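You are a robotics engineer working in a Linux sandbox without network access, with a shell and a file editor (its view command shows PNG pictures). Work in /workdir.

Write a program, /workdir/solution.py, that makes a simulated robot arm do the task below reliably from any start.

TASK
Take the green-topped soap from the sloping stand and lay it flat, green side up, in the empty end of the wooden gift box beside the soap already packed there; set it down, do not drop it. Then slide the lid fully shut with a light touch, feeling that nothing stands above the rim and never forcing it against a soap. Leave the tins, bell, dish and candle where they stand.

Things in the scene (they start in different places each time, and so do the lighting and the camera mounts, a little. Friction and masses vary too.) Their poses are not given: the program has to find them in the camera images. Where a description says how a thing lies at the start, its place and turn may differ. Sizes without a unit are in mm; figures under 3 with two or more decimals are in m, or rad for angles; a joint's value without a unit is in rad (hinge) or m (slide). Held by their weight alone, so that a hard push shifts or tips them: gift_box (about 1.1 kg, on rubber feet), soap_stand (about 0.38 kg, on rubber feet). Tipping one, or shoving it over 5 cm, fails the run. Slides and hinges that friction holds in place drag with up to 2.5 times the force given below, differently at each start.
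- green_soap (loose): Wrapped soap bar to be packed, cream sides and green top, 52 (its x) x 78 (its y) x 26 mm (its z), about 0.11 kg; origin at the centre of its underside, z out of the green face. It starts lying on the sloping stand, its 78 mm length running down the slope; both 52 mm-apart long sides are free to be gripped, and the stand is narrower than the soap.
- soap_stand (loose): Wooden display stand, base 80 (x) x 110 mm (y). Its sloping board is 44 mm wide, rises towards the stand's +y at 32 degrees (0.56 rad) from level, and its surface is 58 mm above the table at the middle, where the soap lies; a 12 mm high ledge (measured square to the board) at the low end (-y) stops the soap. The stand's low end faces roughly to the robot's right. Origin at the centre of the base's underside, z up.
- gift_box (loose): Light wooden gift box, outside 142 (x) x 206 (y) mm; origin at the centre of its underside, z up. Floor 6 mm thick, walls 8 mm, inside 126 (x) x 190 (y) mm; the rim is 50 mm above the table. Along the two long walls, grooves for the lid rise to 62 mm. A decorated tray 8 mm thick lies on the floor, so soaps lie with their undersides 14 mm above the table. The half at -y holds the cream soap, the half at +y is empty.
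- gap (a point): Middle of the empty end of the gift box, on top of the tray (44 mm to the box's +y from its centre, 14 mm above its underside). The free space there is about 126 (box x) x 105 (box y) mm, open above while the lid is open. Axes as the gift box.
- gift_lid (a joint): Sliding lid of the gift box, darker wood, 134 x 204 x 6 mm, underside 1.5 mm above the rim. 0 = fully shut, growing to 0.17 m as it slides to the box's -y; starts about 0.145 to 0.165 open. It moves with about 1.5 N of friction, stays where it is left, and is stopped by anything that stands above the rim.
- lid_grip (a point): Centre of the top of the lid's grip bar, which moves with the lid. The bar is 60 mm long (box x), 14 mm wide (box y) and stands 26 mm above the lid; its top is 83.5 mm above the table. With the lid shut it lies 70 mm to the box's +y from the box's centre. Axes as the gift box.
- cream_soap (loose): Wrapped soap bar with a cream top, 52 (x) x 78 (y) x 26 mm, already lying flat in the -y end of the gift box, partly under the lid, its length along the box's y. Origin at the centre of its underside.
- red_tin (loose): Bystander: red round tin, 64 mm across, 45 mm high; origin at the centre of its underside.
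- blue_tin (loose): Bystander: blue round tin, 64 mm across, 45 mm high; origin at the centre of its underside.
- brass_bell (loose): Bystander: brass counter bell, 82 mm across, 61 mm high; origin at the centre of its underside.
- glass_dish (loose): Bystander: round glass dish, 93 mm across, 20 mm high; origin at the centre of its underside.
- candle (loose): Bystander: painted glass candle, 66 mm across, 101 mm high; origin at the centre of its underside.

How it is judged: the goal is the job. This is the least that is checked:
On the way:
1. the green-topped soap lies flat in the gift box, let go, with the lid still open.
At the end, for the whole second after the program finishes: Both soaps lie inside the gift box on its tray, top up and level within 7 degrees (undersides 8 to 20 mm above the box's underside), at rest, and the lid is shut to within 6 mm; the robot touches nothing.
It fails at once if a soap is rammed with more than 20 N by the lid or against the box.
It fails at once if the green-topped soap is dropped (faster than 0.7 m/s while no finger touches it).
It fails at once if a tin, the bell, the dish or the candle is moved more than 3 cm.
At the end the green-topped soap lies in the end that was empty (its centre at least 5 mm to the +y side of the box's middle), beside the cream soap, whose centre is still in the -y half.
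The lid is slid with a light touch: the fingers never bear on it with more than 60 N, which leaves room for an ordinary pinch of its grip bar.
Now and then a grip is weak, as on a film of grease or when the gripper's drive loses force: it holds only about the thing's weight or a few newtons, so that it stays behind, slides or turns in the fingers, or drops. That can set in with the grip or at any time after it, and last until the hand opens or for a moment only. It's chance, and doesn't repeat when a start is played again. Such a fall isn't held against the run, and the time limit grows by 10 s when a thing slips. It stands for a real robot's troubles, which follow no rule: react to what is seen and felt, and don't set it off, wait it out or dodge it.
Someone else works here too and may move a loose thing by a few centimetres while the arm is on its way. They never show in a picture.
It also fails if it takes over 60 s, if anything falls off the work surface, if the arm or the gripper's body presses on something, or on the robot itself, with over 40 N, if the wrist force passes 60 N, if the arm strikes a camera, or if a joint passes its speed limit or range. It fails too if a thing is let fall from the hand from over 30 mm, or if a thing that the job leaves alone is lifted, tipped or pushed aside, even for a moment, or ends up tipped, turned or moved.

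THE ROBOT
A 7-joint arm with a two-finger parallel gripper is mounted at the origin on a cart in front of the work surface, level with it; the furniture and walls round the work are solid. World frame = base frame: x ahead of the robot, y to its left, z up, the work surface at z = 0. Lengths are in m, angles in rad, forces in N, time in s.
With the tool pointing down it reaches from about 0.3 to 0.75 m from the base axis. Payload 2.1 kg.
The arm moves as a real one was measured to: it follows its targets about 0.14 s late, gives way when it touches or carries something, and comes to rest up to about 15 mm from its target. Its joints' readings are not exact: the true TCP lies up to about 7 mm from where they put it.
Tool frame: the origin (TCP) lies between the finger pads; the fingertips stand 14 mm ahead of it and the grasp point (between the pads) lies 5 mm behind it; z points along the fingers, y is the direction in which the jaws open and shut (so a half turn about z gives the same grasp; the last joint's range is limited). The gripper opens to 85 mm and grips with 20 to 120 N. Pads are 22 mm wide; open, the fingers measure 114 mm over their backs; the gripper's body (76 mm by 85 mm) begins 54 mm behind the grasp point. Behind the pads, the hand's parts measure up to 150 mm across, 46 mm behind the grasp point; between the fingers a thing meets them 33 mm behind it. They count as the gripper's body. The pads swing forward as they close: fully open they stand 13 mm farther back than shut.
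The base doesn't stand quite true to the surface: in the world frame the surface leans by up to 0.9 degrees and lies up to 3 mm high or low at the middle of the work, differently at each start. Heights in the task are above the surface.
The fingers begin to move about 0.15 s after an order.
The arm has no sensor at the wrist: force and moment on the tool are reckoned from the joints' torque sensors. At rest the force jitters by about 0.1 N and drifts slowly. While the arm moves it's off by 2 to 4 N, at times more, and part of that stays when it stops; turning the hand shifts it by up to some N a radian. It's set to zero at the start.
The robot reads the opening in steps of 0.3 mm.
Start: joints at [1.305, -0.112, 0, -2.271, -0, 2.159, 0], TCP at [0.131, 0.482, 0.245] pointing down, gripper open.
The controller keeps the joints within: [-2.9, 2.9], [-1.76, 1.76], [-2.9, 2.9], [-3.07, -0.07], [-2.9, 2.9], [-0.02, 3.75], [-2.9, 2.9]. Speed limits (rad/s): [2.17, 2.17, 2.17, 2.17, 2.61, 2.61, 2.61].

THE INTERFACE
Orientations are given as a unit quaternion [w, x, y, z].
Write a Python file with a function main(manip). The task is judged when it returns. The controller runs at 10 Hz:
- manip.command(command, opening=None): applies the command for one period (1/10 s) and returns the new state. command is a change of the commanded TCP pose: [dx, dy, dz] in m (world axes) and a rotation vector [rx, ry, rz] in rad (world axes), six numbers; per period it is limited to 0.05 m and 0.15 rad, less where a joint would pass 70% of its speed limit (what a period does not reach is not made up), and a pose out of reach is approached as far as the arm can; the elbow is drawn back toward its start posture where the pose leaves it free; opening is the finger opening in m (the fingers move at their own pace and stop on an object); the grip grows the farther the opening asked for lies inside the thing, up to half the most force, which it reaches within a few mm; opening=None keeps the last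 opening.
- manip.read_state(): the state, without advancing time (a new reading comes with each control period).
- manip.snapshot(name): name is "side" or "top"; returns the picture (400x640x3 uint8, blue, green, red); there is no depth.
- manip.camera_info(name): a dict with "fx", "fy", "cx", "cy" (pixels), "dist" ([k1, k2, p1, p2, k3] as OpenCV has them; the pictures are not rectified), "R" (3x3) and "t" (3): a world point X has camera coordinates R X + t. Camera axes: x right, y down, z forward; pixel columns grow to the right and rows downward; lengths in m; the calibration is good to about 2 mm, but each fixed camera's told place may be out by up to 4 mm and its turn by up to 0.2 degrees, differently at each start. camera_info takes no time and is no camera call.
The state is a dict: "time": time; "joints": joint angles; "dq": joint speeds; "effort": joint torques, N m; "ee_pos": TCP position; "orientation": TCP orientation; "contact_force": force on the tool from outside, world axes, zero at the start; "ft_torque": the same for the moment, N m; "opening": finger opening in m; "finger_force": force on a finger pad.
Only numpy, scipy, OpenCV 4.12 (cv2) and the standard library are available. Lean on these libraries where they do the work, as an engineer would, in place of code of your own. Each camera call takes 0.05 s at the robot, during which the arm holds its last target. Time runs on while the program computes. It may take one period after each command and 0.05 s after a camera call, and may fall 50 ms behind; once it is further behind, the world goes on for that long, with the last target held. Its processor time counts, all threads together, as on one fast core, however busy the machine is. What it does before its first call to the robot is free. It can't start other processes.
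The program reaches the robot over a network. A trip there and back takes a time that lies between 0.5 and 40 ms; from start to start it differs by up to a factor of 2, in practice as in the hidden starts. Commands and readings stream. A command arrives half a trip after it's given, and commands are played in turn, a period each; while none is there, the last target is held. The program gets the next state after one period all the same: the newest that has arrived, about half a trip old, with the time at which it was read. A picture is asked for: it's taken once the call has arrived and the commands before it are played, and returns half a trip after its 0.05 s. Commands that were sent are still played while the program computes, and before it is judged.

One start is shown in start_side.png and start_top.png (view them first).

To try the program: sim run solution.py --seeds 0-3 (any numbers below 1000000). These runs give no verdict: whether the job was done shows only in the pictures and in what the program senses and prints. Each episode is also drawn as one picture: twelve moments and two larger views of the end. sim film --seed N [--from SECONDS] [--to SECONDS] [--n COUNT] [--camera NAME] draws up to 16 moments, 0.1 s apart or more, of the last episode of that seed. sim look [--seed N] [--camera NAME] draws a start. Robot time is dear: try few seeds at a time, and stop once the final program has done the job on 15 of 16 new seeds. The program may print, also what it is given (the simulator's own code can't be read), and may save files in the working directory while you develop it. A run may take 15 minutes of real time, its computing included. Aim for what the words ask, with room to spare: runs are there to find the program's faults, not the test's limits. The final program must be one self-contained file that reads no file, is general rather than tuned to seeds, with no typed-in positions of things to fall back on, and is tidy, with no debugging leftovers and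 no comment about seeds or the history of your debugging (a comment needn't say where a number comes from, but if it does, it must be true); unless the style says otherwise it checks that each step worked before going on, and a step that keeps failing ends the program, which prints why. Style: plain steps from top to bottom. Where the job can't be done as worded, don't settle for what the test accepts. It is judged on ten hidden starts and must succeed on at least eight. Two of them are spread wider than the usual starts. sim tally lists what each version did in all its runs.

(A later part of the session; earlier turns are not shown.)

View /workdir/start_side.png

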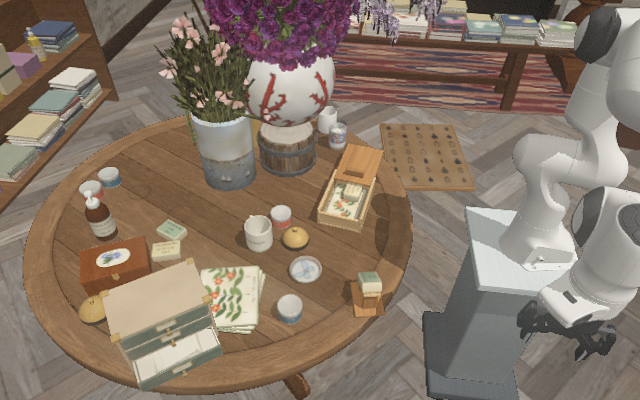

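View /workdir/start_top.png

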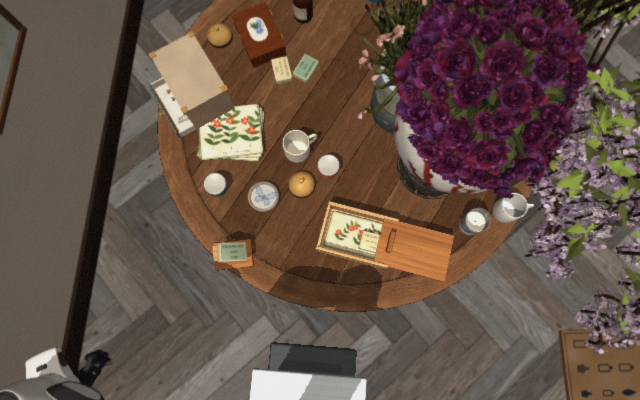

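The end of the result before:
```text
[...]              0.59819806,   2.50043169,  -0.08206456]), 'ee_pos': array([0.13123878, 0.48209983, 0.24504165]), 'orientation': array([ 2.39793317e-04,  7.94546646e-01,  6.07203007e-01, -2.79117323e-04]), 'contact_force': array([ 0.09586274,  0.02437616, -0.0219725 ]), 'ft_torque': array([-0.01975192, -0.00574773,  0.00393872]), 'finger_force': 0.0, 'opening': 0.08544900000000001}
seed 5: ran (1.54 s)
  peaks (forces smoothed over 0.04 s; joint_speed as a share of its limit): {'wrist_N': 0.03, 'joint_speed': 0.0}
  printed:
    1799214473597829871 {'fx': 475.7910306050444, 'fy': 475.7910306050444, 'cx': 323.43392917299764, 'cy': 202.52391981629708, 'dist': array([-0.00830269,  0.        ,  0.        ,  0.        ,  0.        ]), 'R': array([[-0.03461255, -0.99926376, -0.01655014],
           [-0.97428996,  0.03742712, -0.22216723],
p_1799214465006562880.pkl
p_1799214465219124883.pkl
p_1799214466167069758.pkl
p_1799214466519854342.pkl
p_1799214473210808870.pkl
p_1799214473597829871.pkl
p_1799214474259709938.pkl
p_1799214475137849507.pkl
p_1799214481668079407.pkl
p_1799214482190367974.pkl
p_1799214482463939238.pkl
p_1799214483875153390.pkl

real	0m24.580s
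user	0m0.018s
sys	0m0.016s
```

```bash
cd /workdir; cat > dev.py <<'E'
import numpy as np, cv2, pickle, glob
def load(): return [pickle.load(open(f,'rb')) for f in sorted(glob.glob('/workdir/data/p_*.pkl'))]
def proj(c,X):
    P=X@c['R'].T+c['t']; x=P[...,:2]/P[...,2:]; r=(x*x).sum(-1,keepdims=True)
    x=x*(1+c['dist'][0]*r); return x*[c['fx'],c['fy']]+[c['cx'],c['cy']]
def bird(img,c,z,x0=.2,x1=.8,y0=-.5,y1=.45,res=.0015):
    X,Y=np.meshgrid(np.arange(x1,x0,-res),np.arange(y1,y0,-res),indexing='ij')
    p=proj(c,np.stack([X,Y,0*X+z],-1)).astype(np.float32)
    return cv2.remap(img,p[...,0],p[...,1],cv2.INTER_CUBIC)
E
python3 -c "
from dev import *
D=load()
im=[bird(d['top'],d['top_info'],.05) for d in D]
cv2.imwrite('a.png',np.vstack([np.hstack(im[i:i+3]) for i in range(0,12,3)]))
for d in D[:3]:
  for n in ('top','side'): c=d[n+'_info']; print(-c['R'].T@c['t'])
print(np.std(D[0]['top'].astype(float)-D[0]['top2']))
im=[cv2.resize(d['side'][120:340,240:440],None,fx=2.5,fy=2.5,interpolation=cv2.INTER_CUBIC) for d in D]
cv2.imwrite('b.png',np.vstack([np.hstack(im[i:i+4]) for i in range(0,12,4)]))
"
```

View /workdir/a.png

View /workdir/b.png

```text
[ 0.33760318 -0.03395359  1.38356388]
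[0.51241978 0.93408042 1.03996514]
[ 0.37362927 -0.01186177  1.36150878]
[0.52350543 0.95199295 1.0366186 ]
[ 0.35484264 -0.01292144  1.36410931]
[0.49336506 0.93742584 1.02393217]
2.8008068562821022
```

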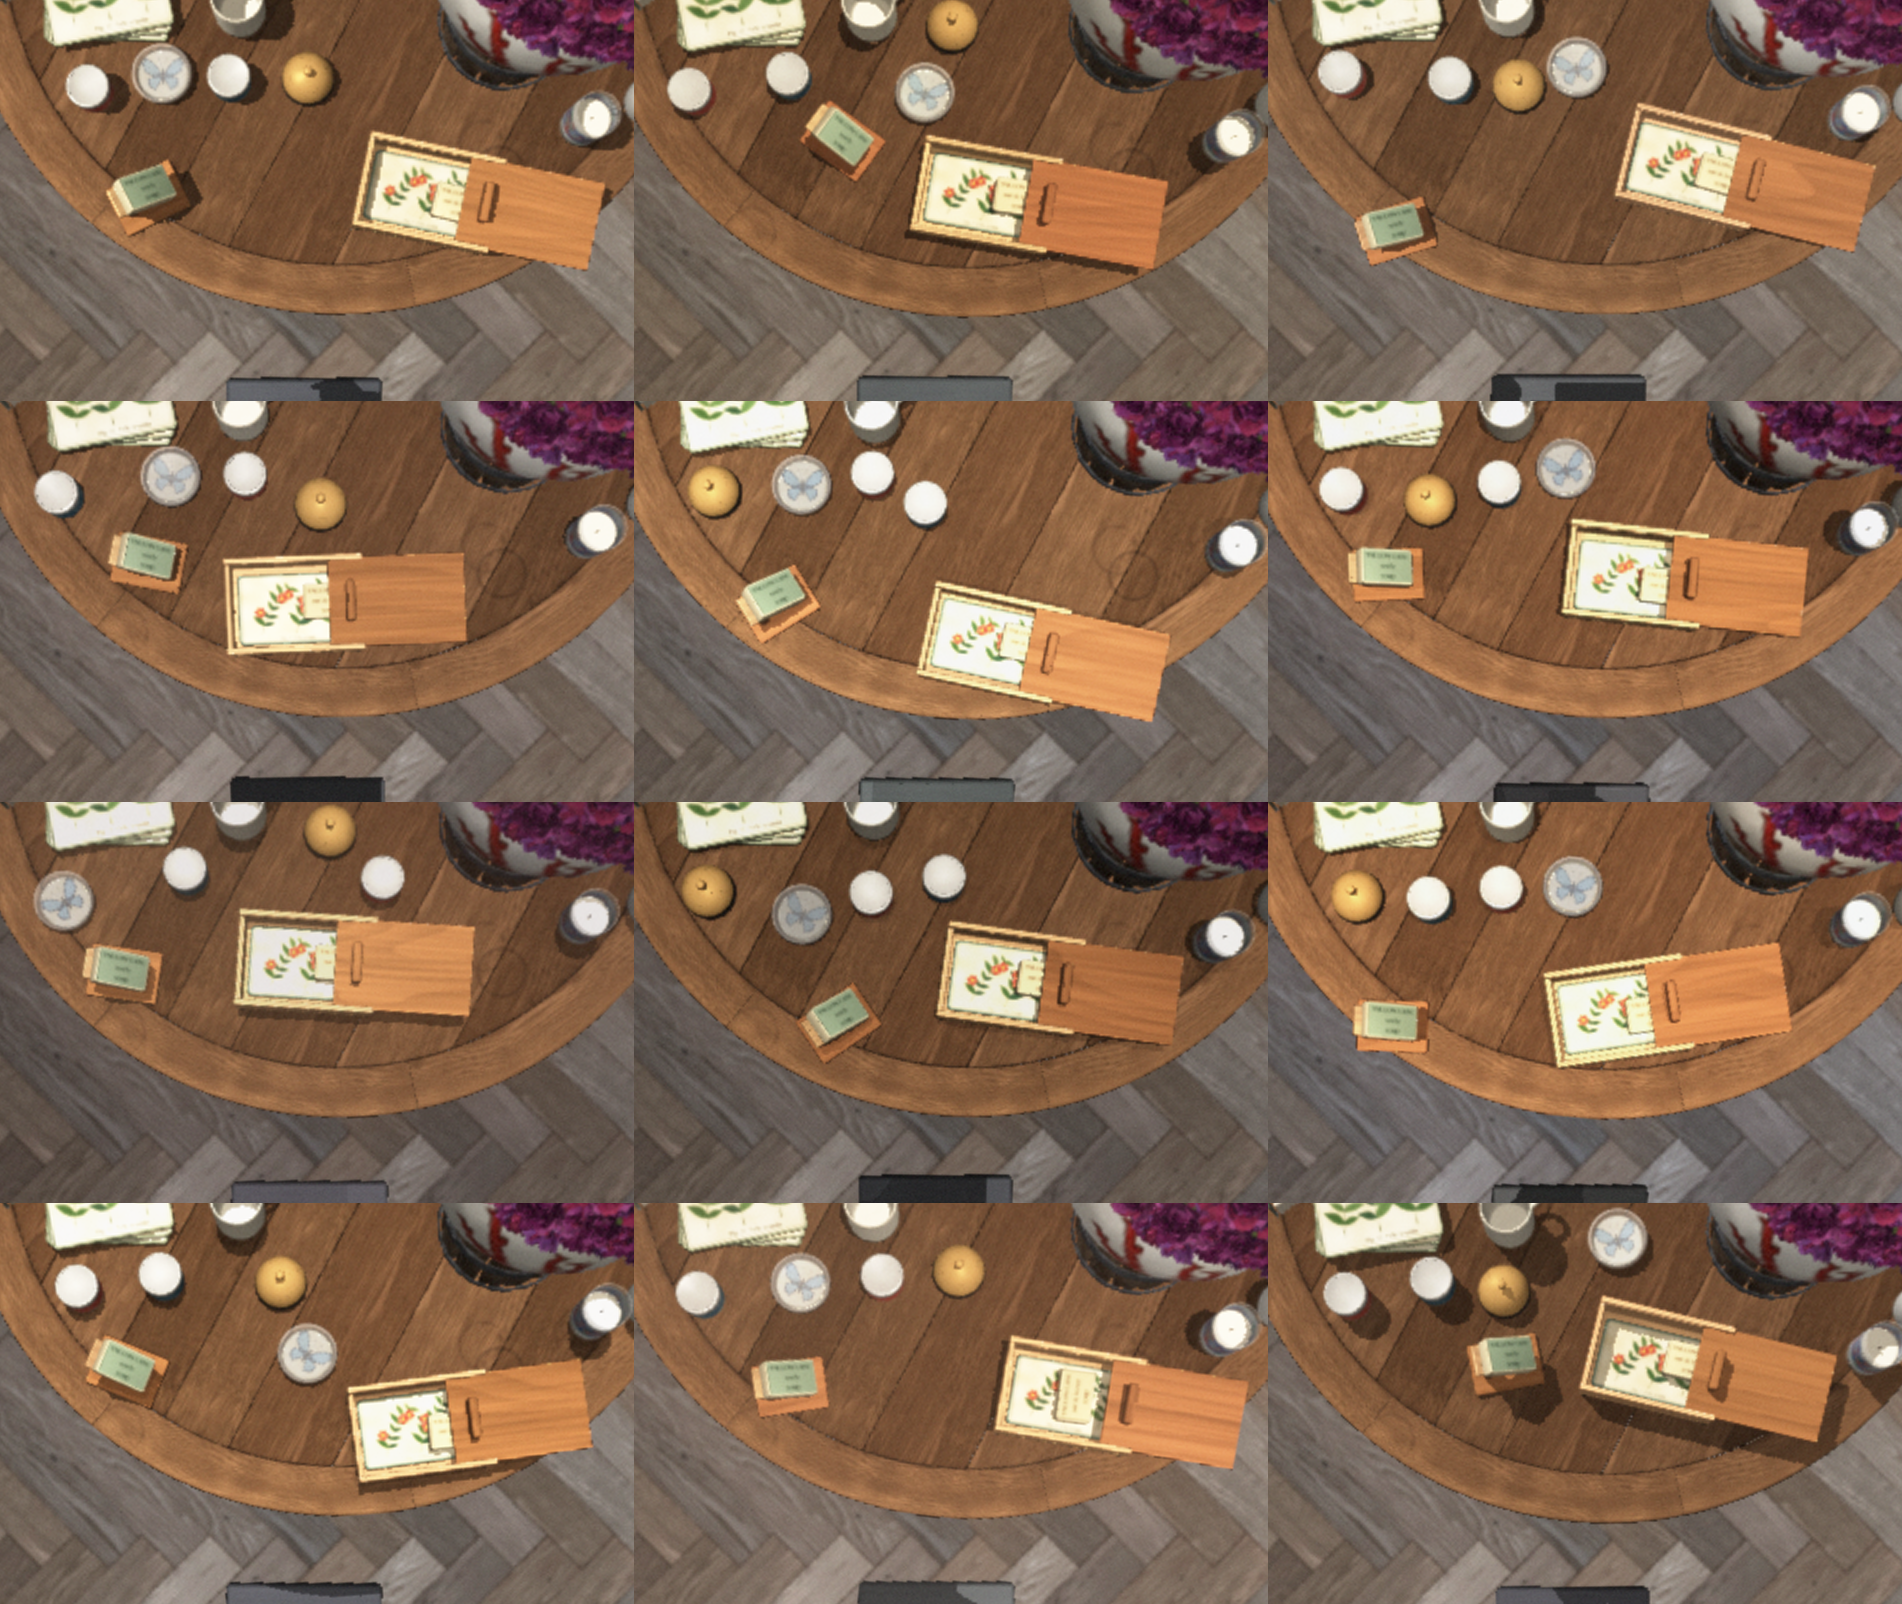

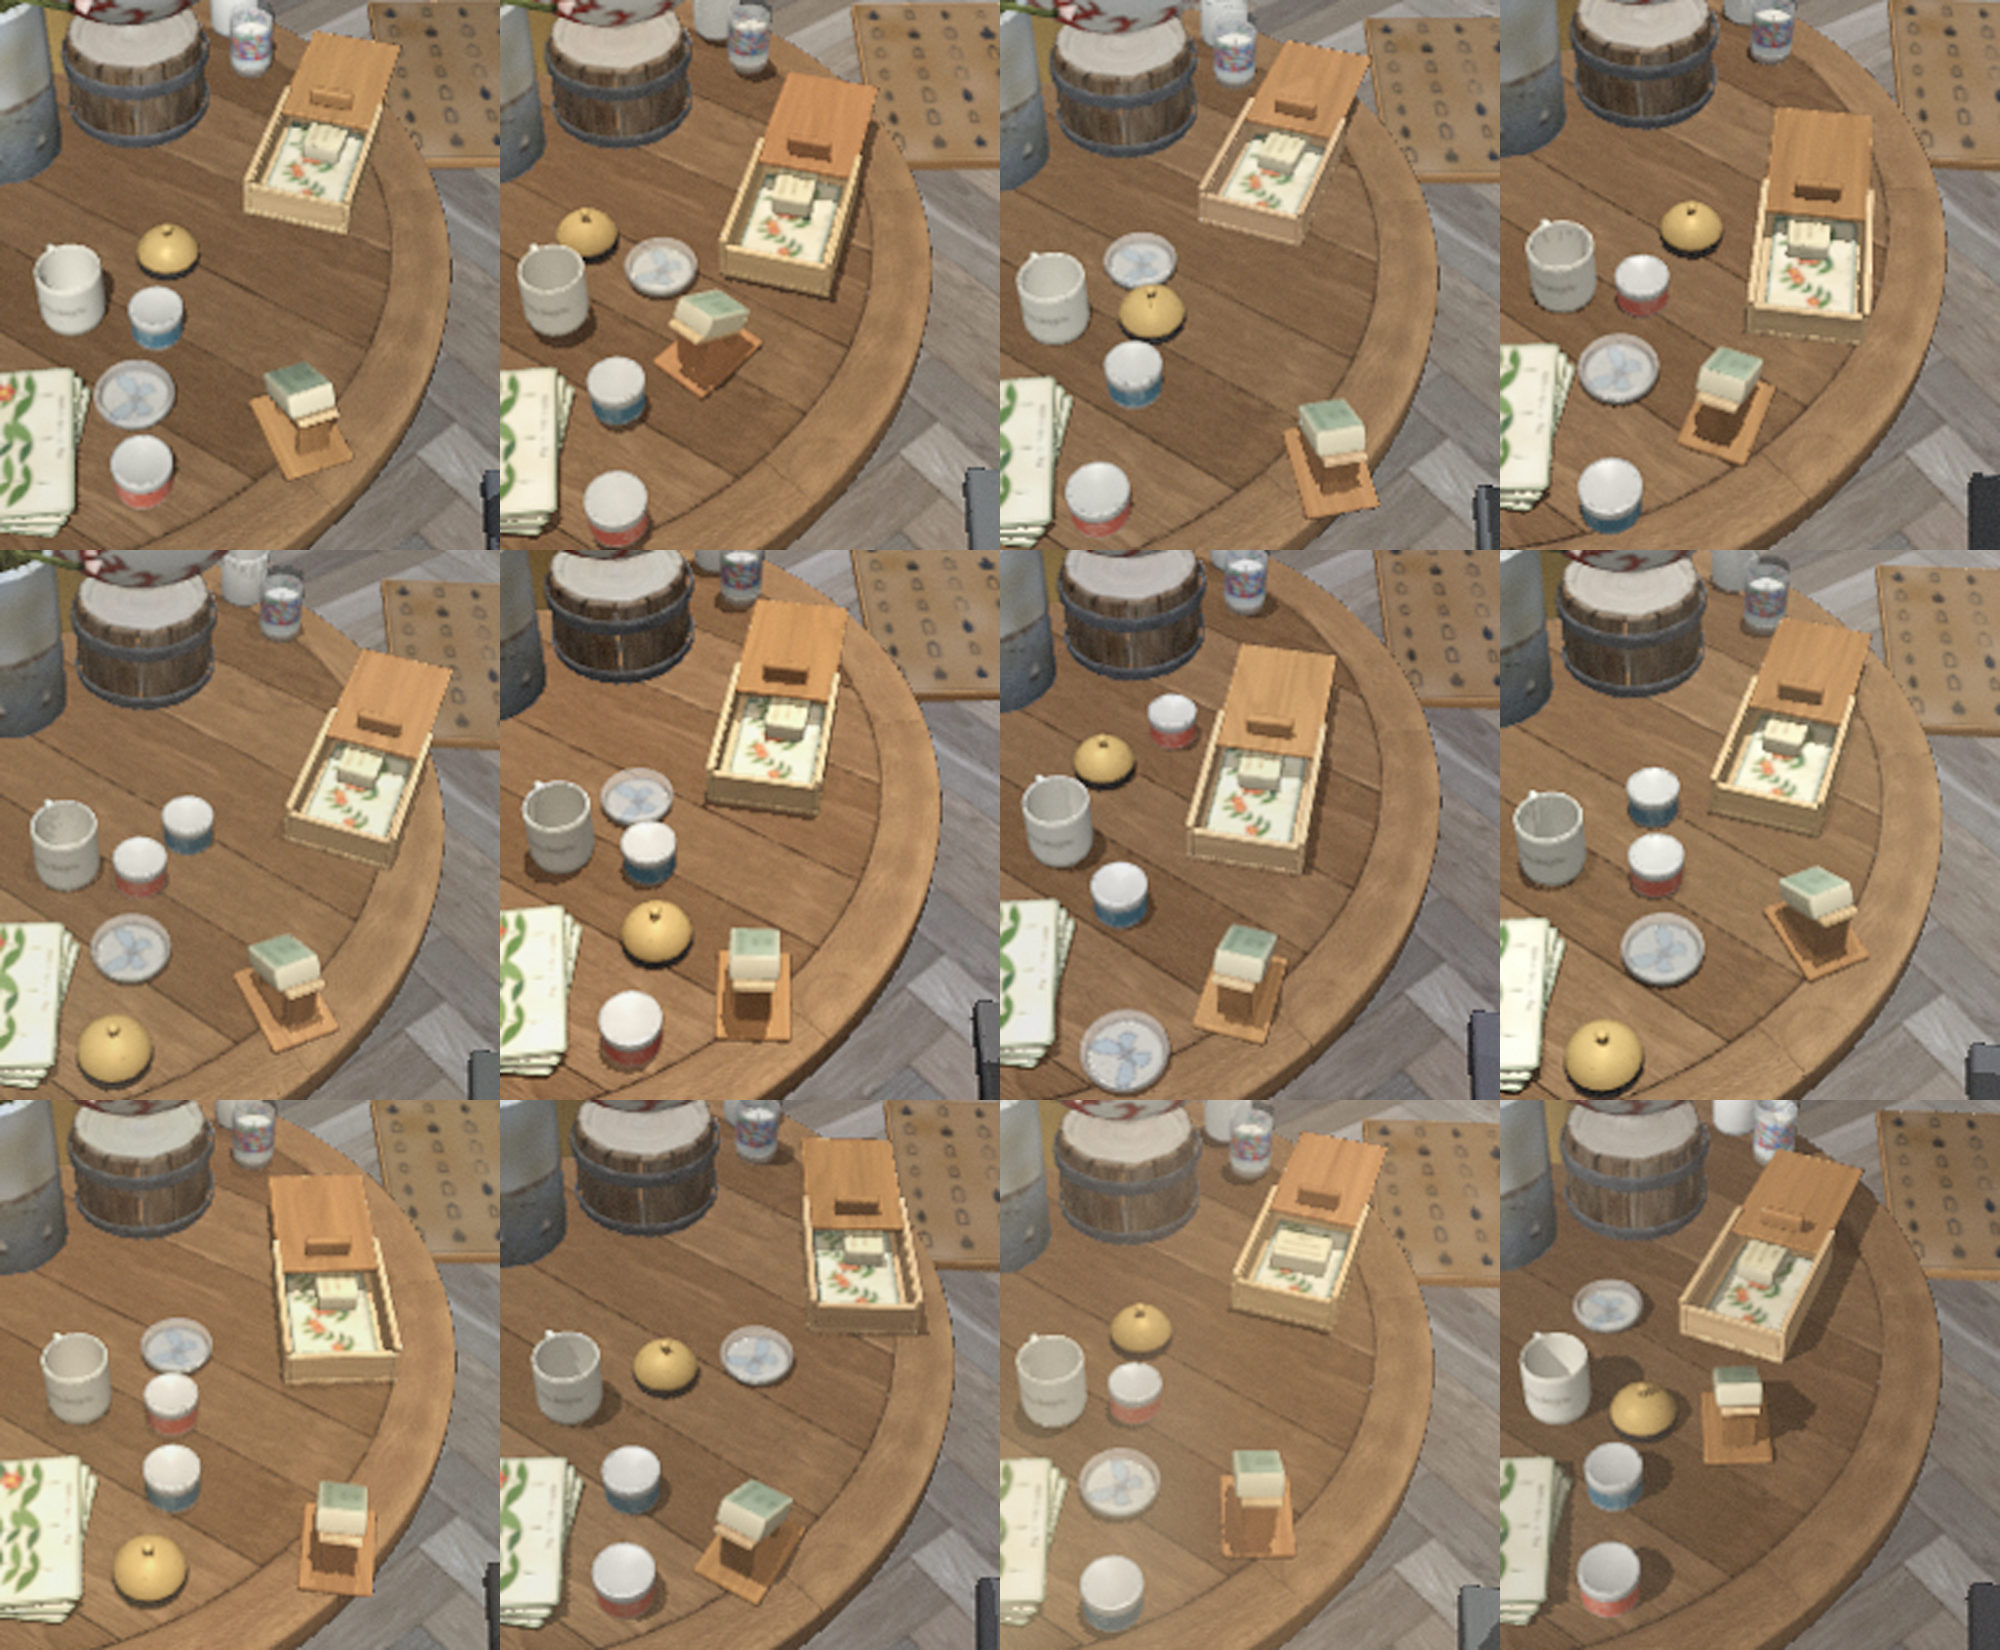

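```bash
cd /workdir; python3 -c "
from dev import *
D=load()
out=[]
for i,(x,y) in {10:(.52,-.19),0:(.52,-.17),11:(.56,-.1)}.items():
  d=D[i]
  out.append(np.hstack([bird(d[n],d[n+'_info'],.05,x-.13,x+.13,y-.25,y+.15,.00045) for n in ('top','side')]))
cv2.imwrite('a.png',np.vstack(out))
out=[]
for i,(x,y) in {10:(.53,.22),0:(.51,.23),11:(.57,.09)}.items():
  d=D[i]
  o=[]
  for n in ('top','side'):
    p=proj(d[n+'_info'],np.array([x,y,.05])).astype(int)
    o.append(cv2.resize(d[n][p[1]-35:p[1]+35,p[0]-35:p[0]+35],None,fx=8,fy=8,interpolation=cv2.INTER_NEAREST))
  out.append(np.vstack(o))
cv2.imwrite('b.png',np.hstack(out))
"
```

View /workdir/a.png

View /workdir/b.png

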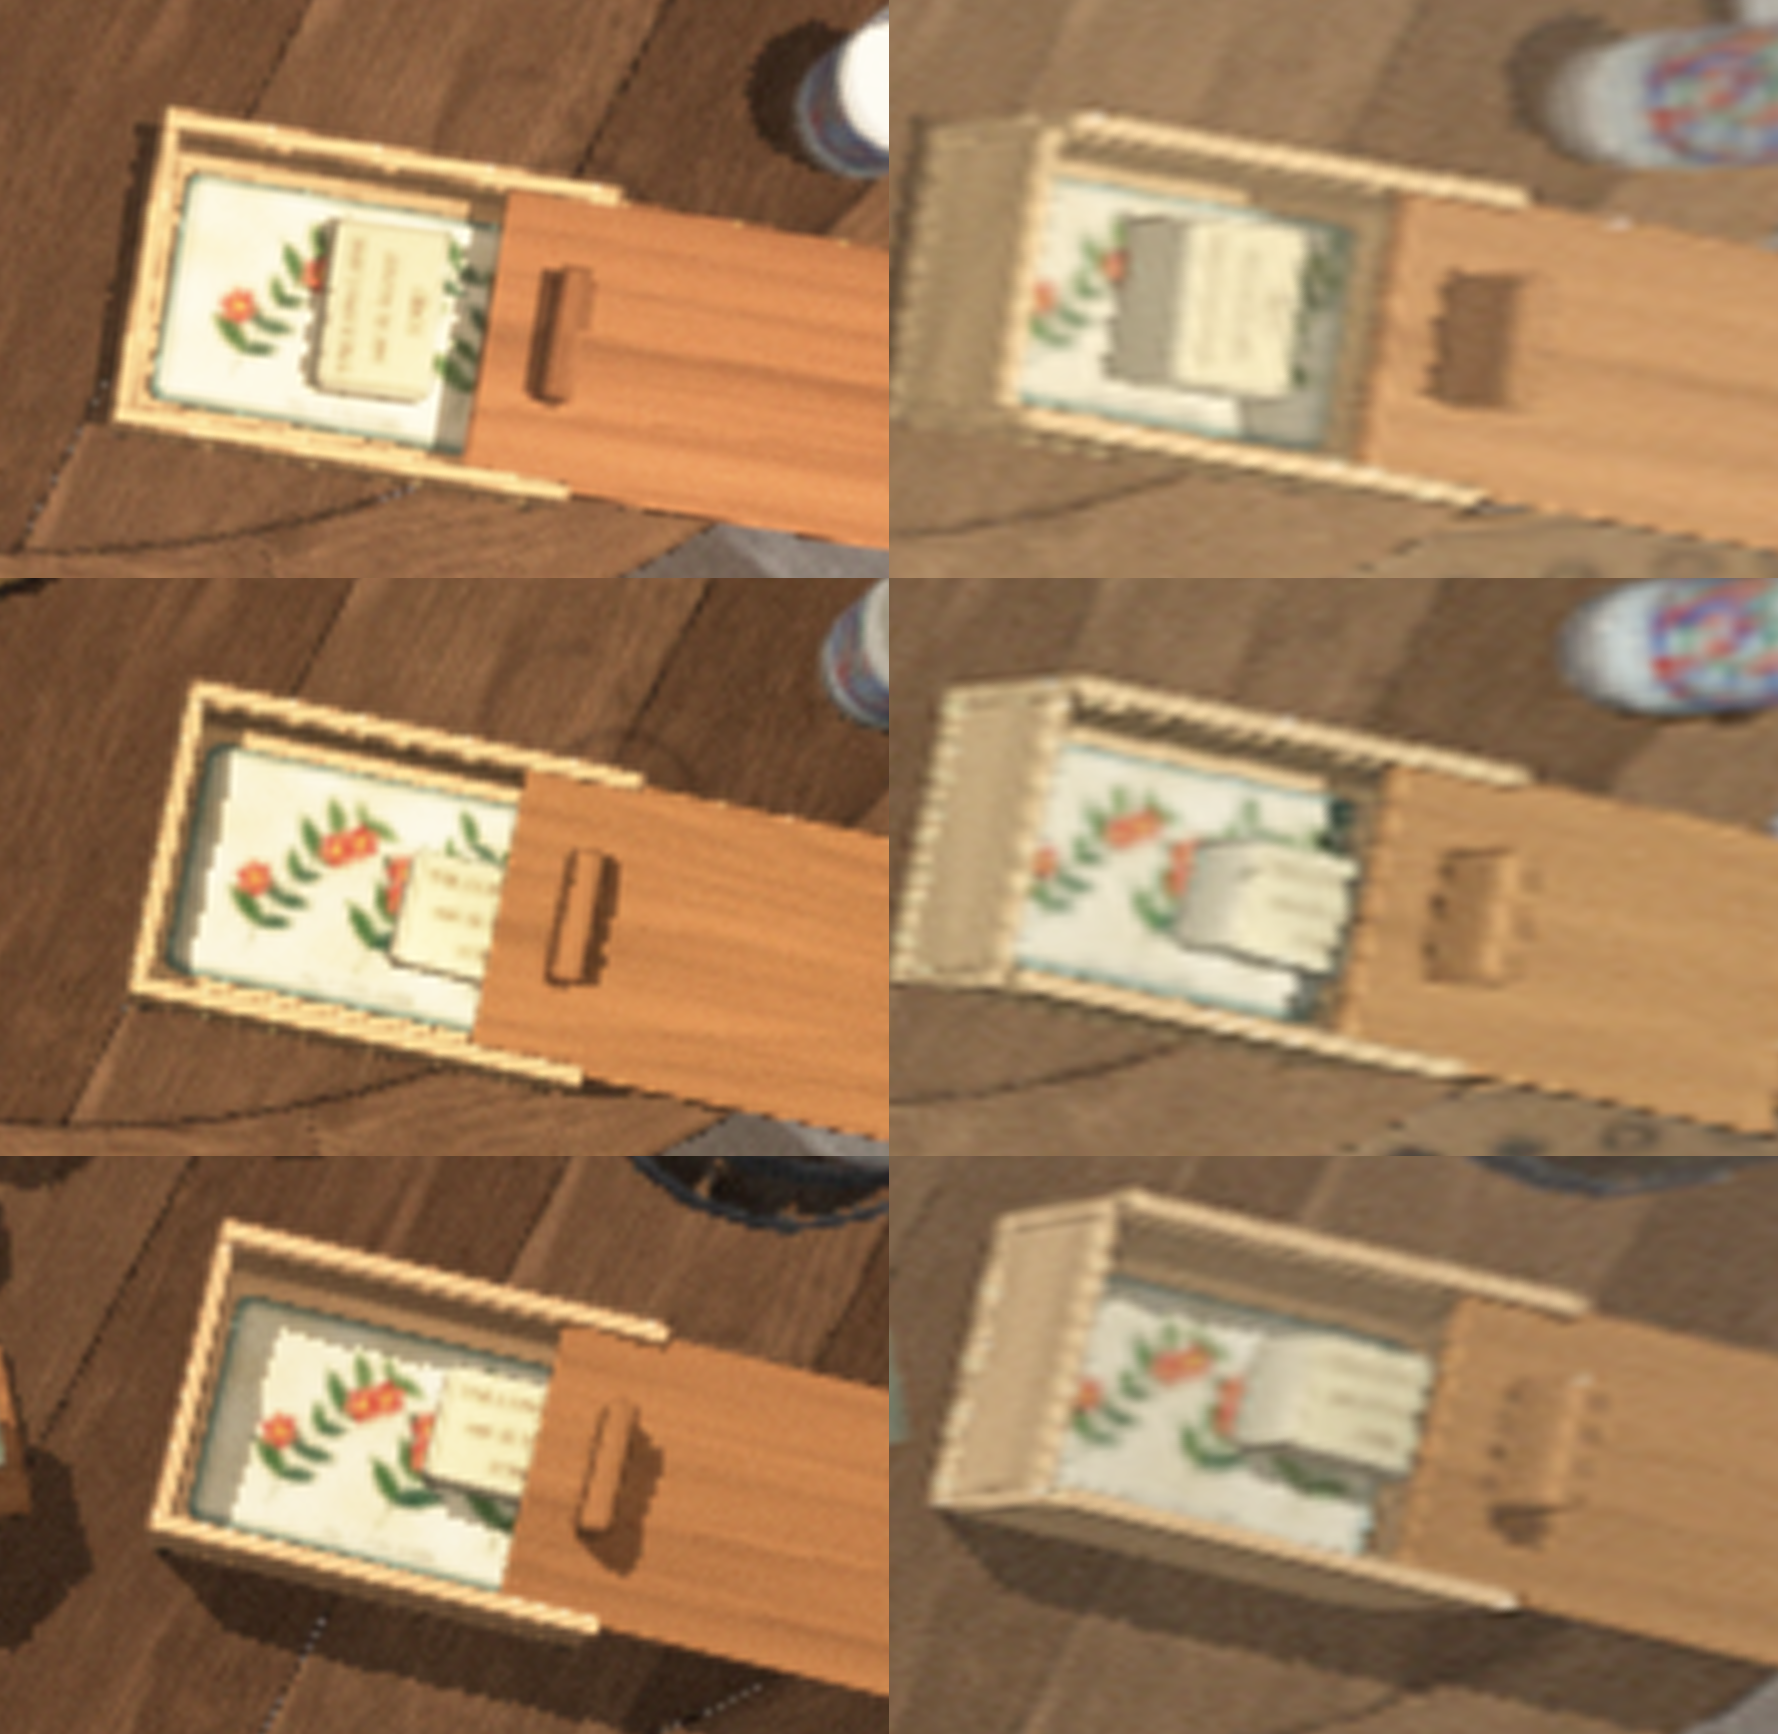

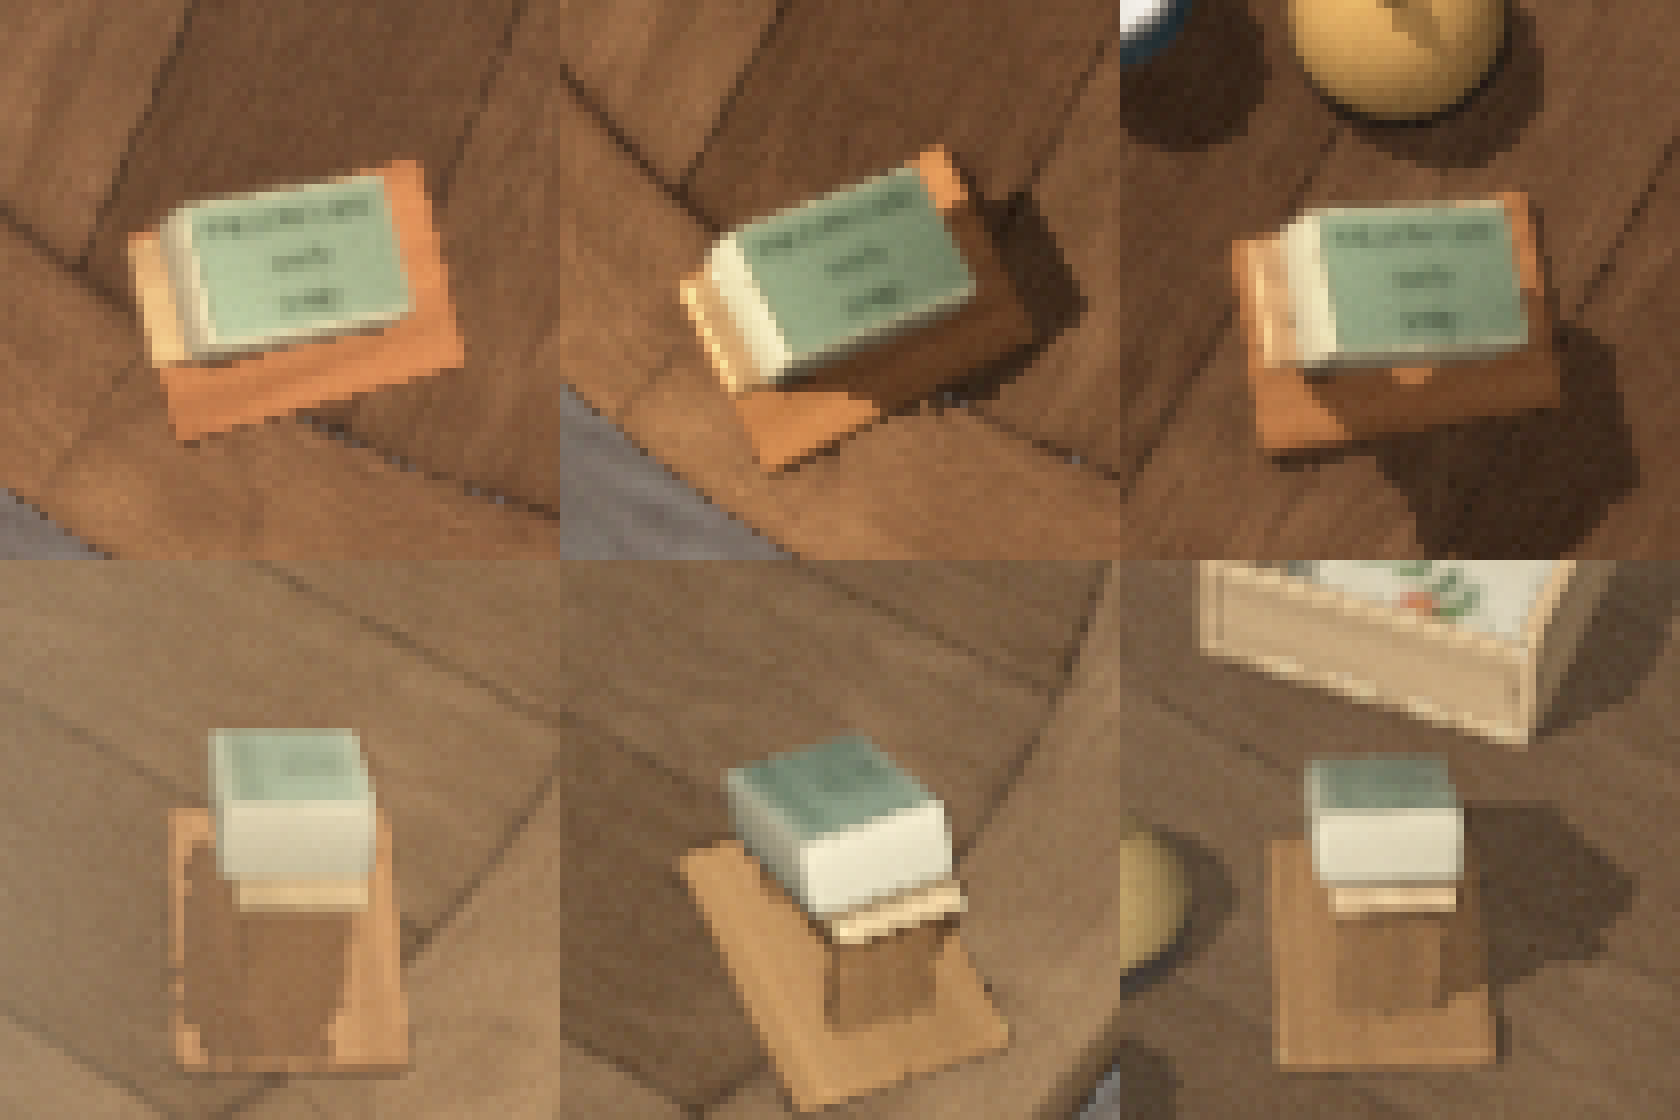

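```bash
cd /workdir; mkdir -p looks; time (for s in $(seq 12 83); do f=$(sim look --seed $s --camera top | awk '{print $2}'); mv $f looks/t_$s.png; done); python3 -c "
import cv2,numpy as np
for k,r in enumerate((range(12,48),range(48,84))):
  im=[]
  for s in r:
    a=cv2.resize(cv2.imread(f'looks/t_{s}.png')[150:310,180:500],None,fx=1.25,fy=1.25,interpolation=cv2.INTER_CUBIC); cv2.putText(a,str(s),(5,190),0,.7,(255,255,255),2); im.append(a)
  cv2.imwrite('ab'[k]+'.png',np.vstack([np.hstack(im[i:i+4]) for i in range(0,36,4)]))
"
```

View /workdir/a.png

View /workdir/b.png

```text

real	4m47.749s
user	0m2.459s
sys	0m0.592s
```

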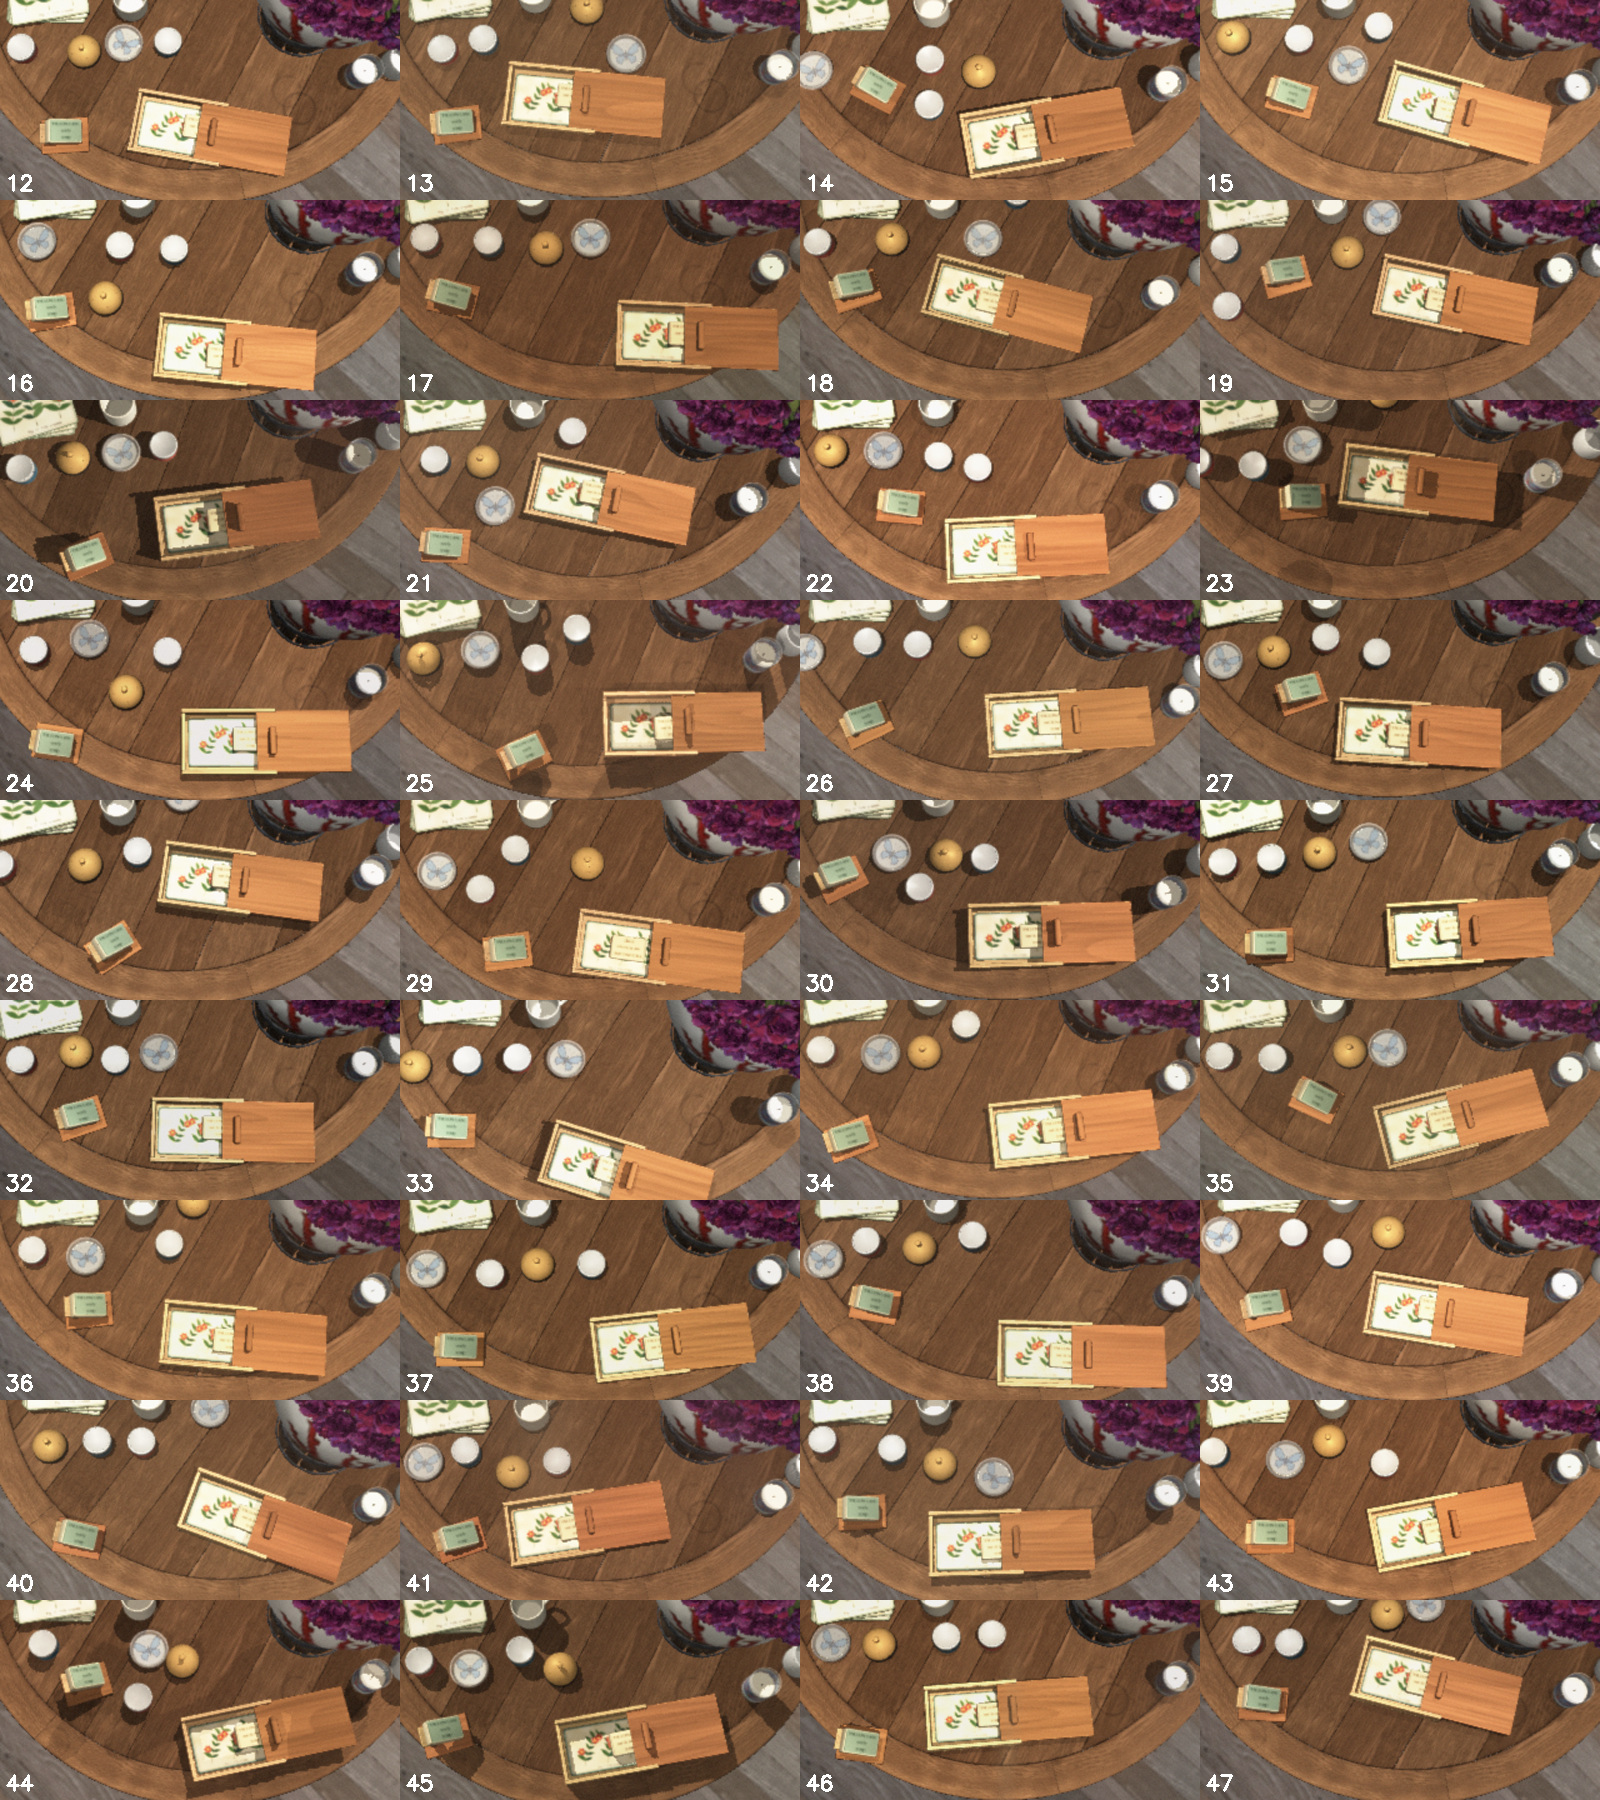

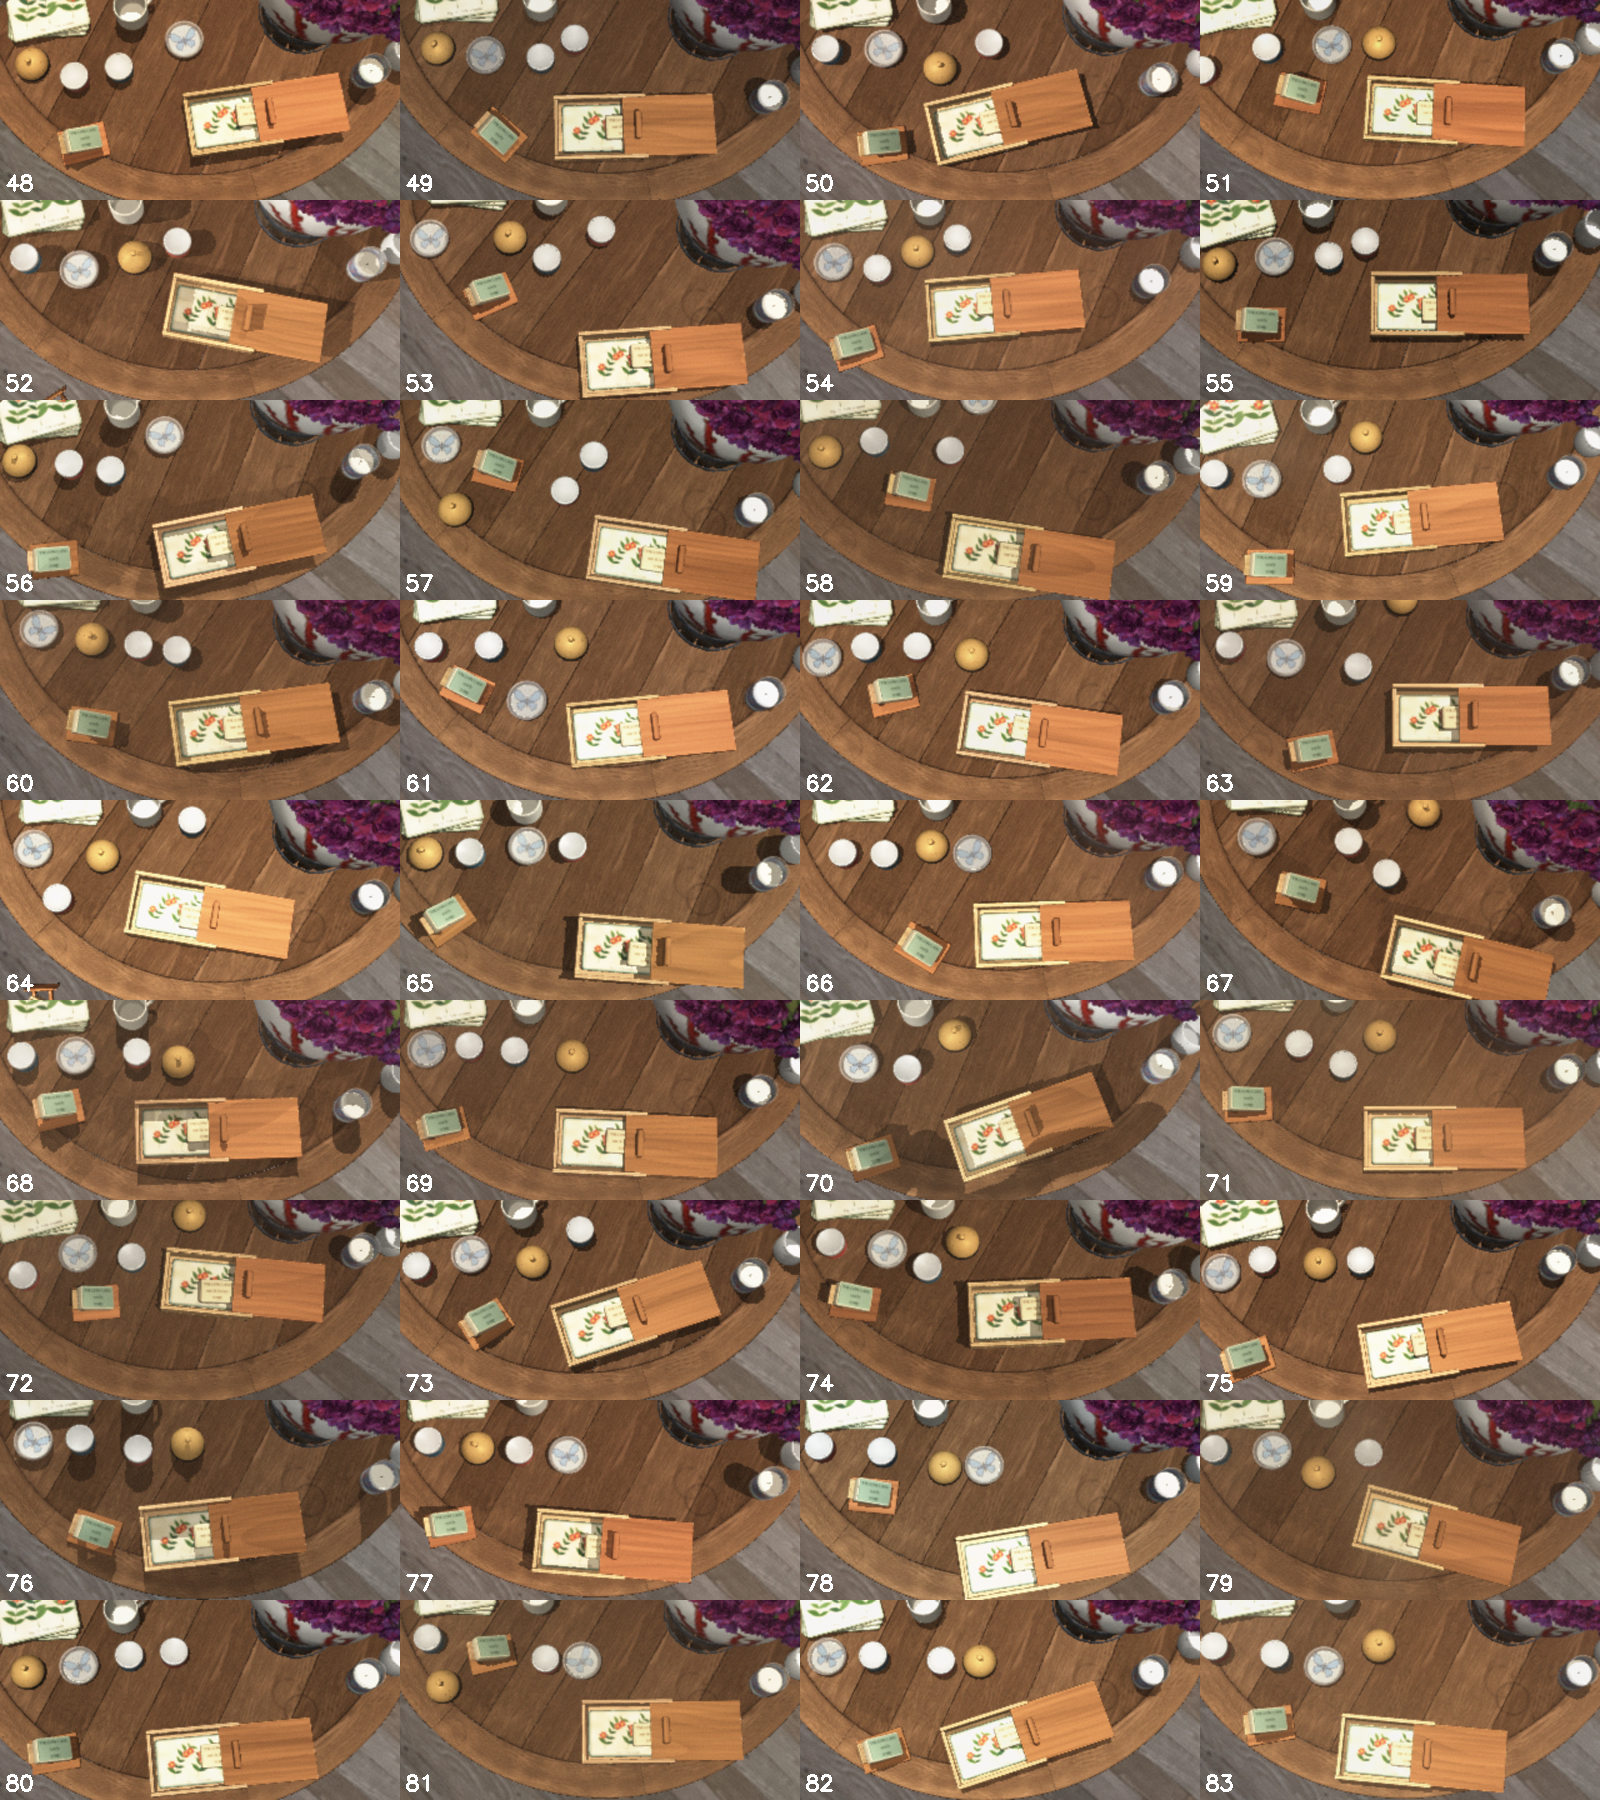

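```bash
cd /workdir; for s in $(seq 12 83); do f=$(sim look --seed $s --camera side | awk '{print $2}'); mv $f looks/s_$s.png; done
cat > calib.py <<'E'
from dev import *
D=load(); sift=cv2.SIFT_create(contrastThreshold=0.008); clahe=cv2.createCLAHE(3,(8,8))
def feats(img):
    g=clahe.apply(cv2.resize(cv2.cvtColor(img,cv2.COLOR_BGR2GRAY),None,fx=2,fy=2,interpolation=cv2.INTER_CUBIC))
    k,d=sift.detectAndCompute(g,None); return (np.array([p.pt for p in k])+.5)/2-.5,d
def K(c): return np.array([[c['fx'],0,c['cx']],[0,c['fy'],c['cy']],[0,0,1]])
bf=cv2.BFMatcher()
def match(a,b): return np.array([(m.queryIdx,m.trainIdx) for m,n in bf.knnMatch(a,b,k=2) if m.distance<.75*n.distance])
ref={}
for n in('top','side'):
    ref[n]=[]
    for d in D[:6]:
        c=d[n+'_info']; p,de=feats(d[n]); u=cv2.undistortPoints(p[:,None],K(c),c['dist'])[:,0]
        r=np.c_[u,np.ones(len(u))]@c['R']; o=-c['R'].T@c['t']; X=o-r*(o[2]/r[:,2:])
        ok=np.hypot(X[:,0]-.85,X[:,1])<.53
        ref[n].append((X[ok],de[ok]))
out=[]
for s in range(12,84):
    e={'seed':s}
    for n in('top','side'):
        img=cv2.imread(f'looks/{n[0]}_{s}.png'); p,de=feats(img); A=[];B=[]
        for X,dr in ref[n]:
            m=match(dr,de); A.append(X[m[:,0]]);B.append(p[m[:,1]])
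        A=np.vstack(A);B=np.vstack(B); c=dict(D[0][n+'_info'])
        H,inl=cv2.findHomography(A[:,:2],B,cv2.RANSAC,2.0); inl=inl.ravel()>0
        ok,rv,tv=cv2.solvePnP(A[inl],B[inl],K(c),c['dist'],cv2.Rodrigues(c['R'])[0],c['t'].copy().reshape(3,1),True)
        c['R']=cv2.Rodrigues(rv)[0];c['t']=tv.ravel(); e[n]=img;e[n+'_info']=c
        if s<20: print(s,n,inl.sum(),(-c['R'].T@c['t']).round(3))
    out.append(e)
pickle.dump(out,open('data/looks.pkl','wb'))
E
python3 calib.py
```

```text
12 top 2425 [ 0.328 -0.013  1.391]
12 side 2027 [0.525 0.926 1.037]
13 top 1917 [ 0.386 -0.012  1.387]
13 side 1891 [0.53  0.924 1.02 ]
14 top 1436 [ 0.304 -0.012  1.349]
14 side 1783 [0.533 0.953 1.029]
15 top 1715 [ 0.369 -0.083  1.363]
15 side 2031 [0.532 0.92  1.037]
16 top 2217 [ 0.342 -0.015  1.388]
16 side 1853 [0.533 0.934 1.035]
17 top 2203 [ 0.369 -0.063  1.341]
17 side 2001 [0.516 0.923 1.034]
18 top 1747 [ 0.307 -0.046  1.38 ]
18 side 1863 [0.501 0.936 1.053]
19 top 1942 [ 0.341 -0.031  1.4  ]
19 side 2040 [0.509 0.956 1.022]
```

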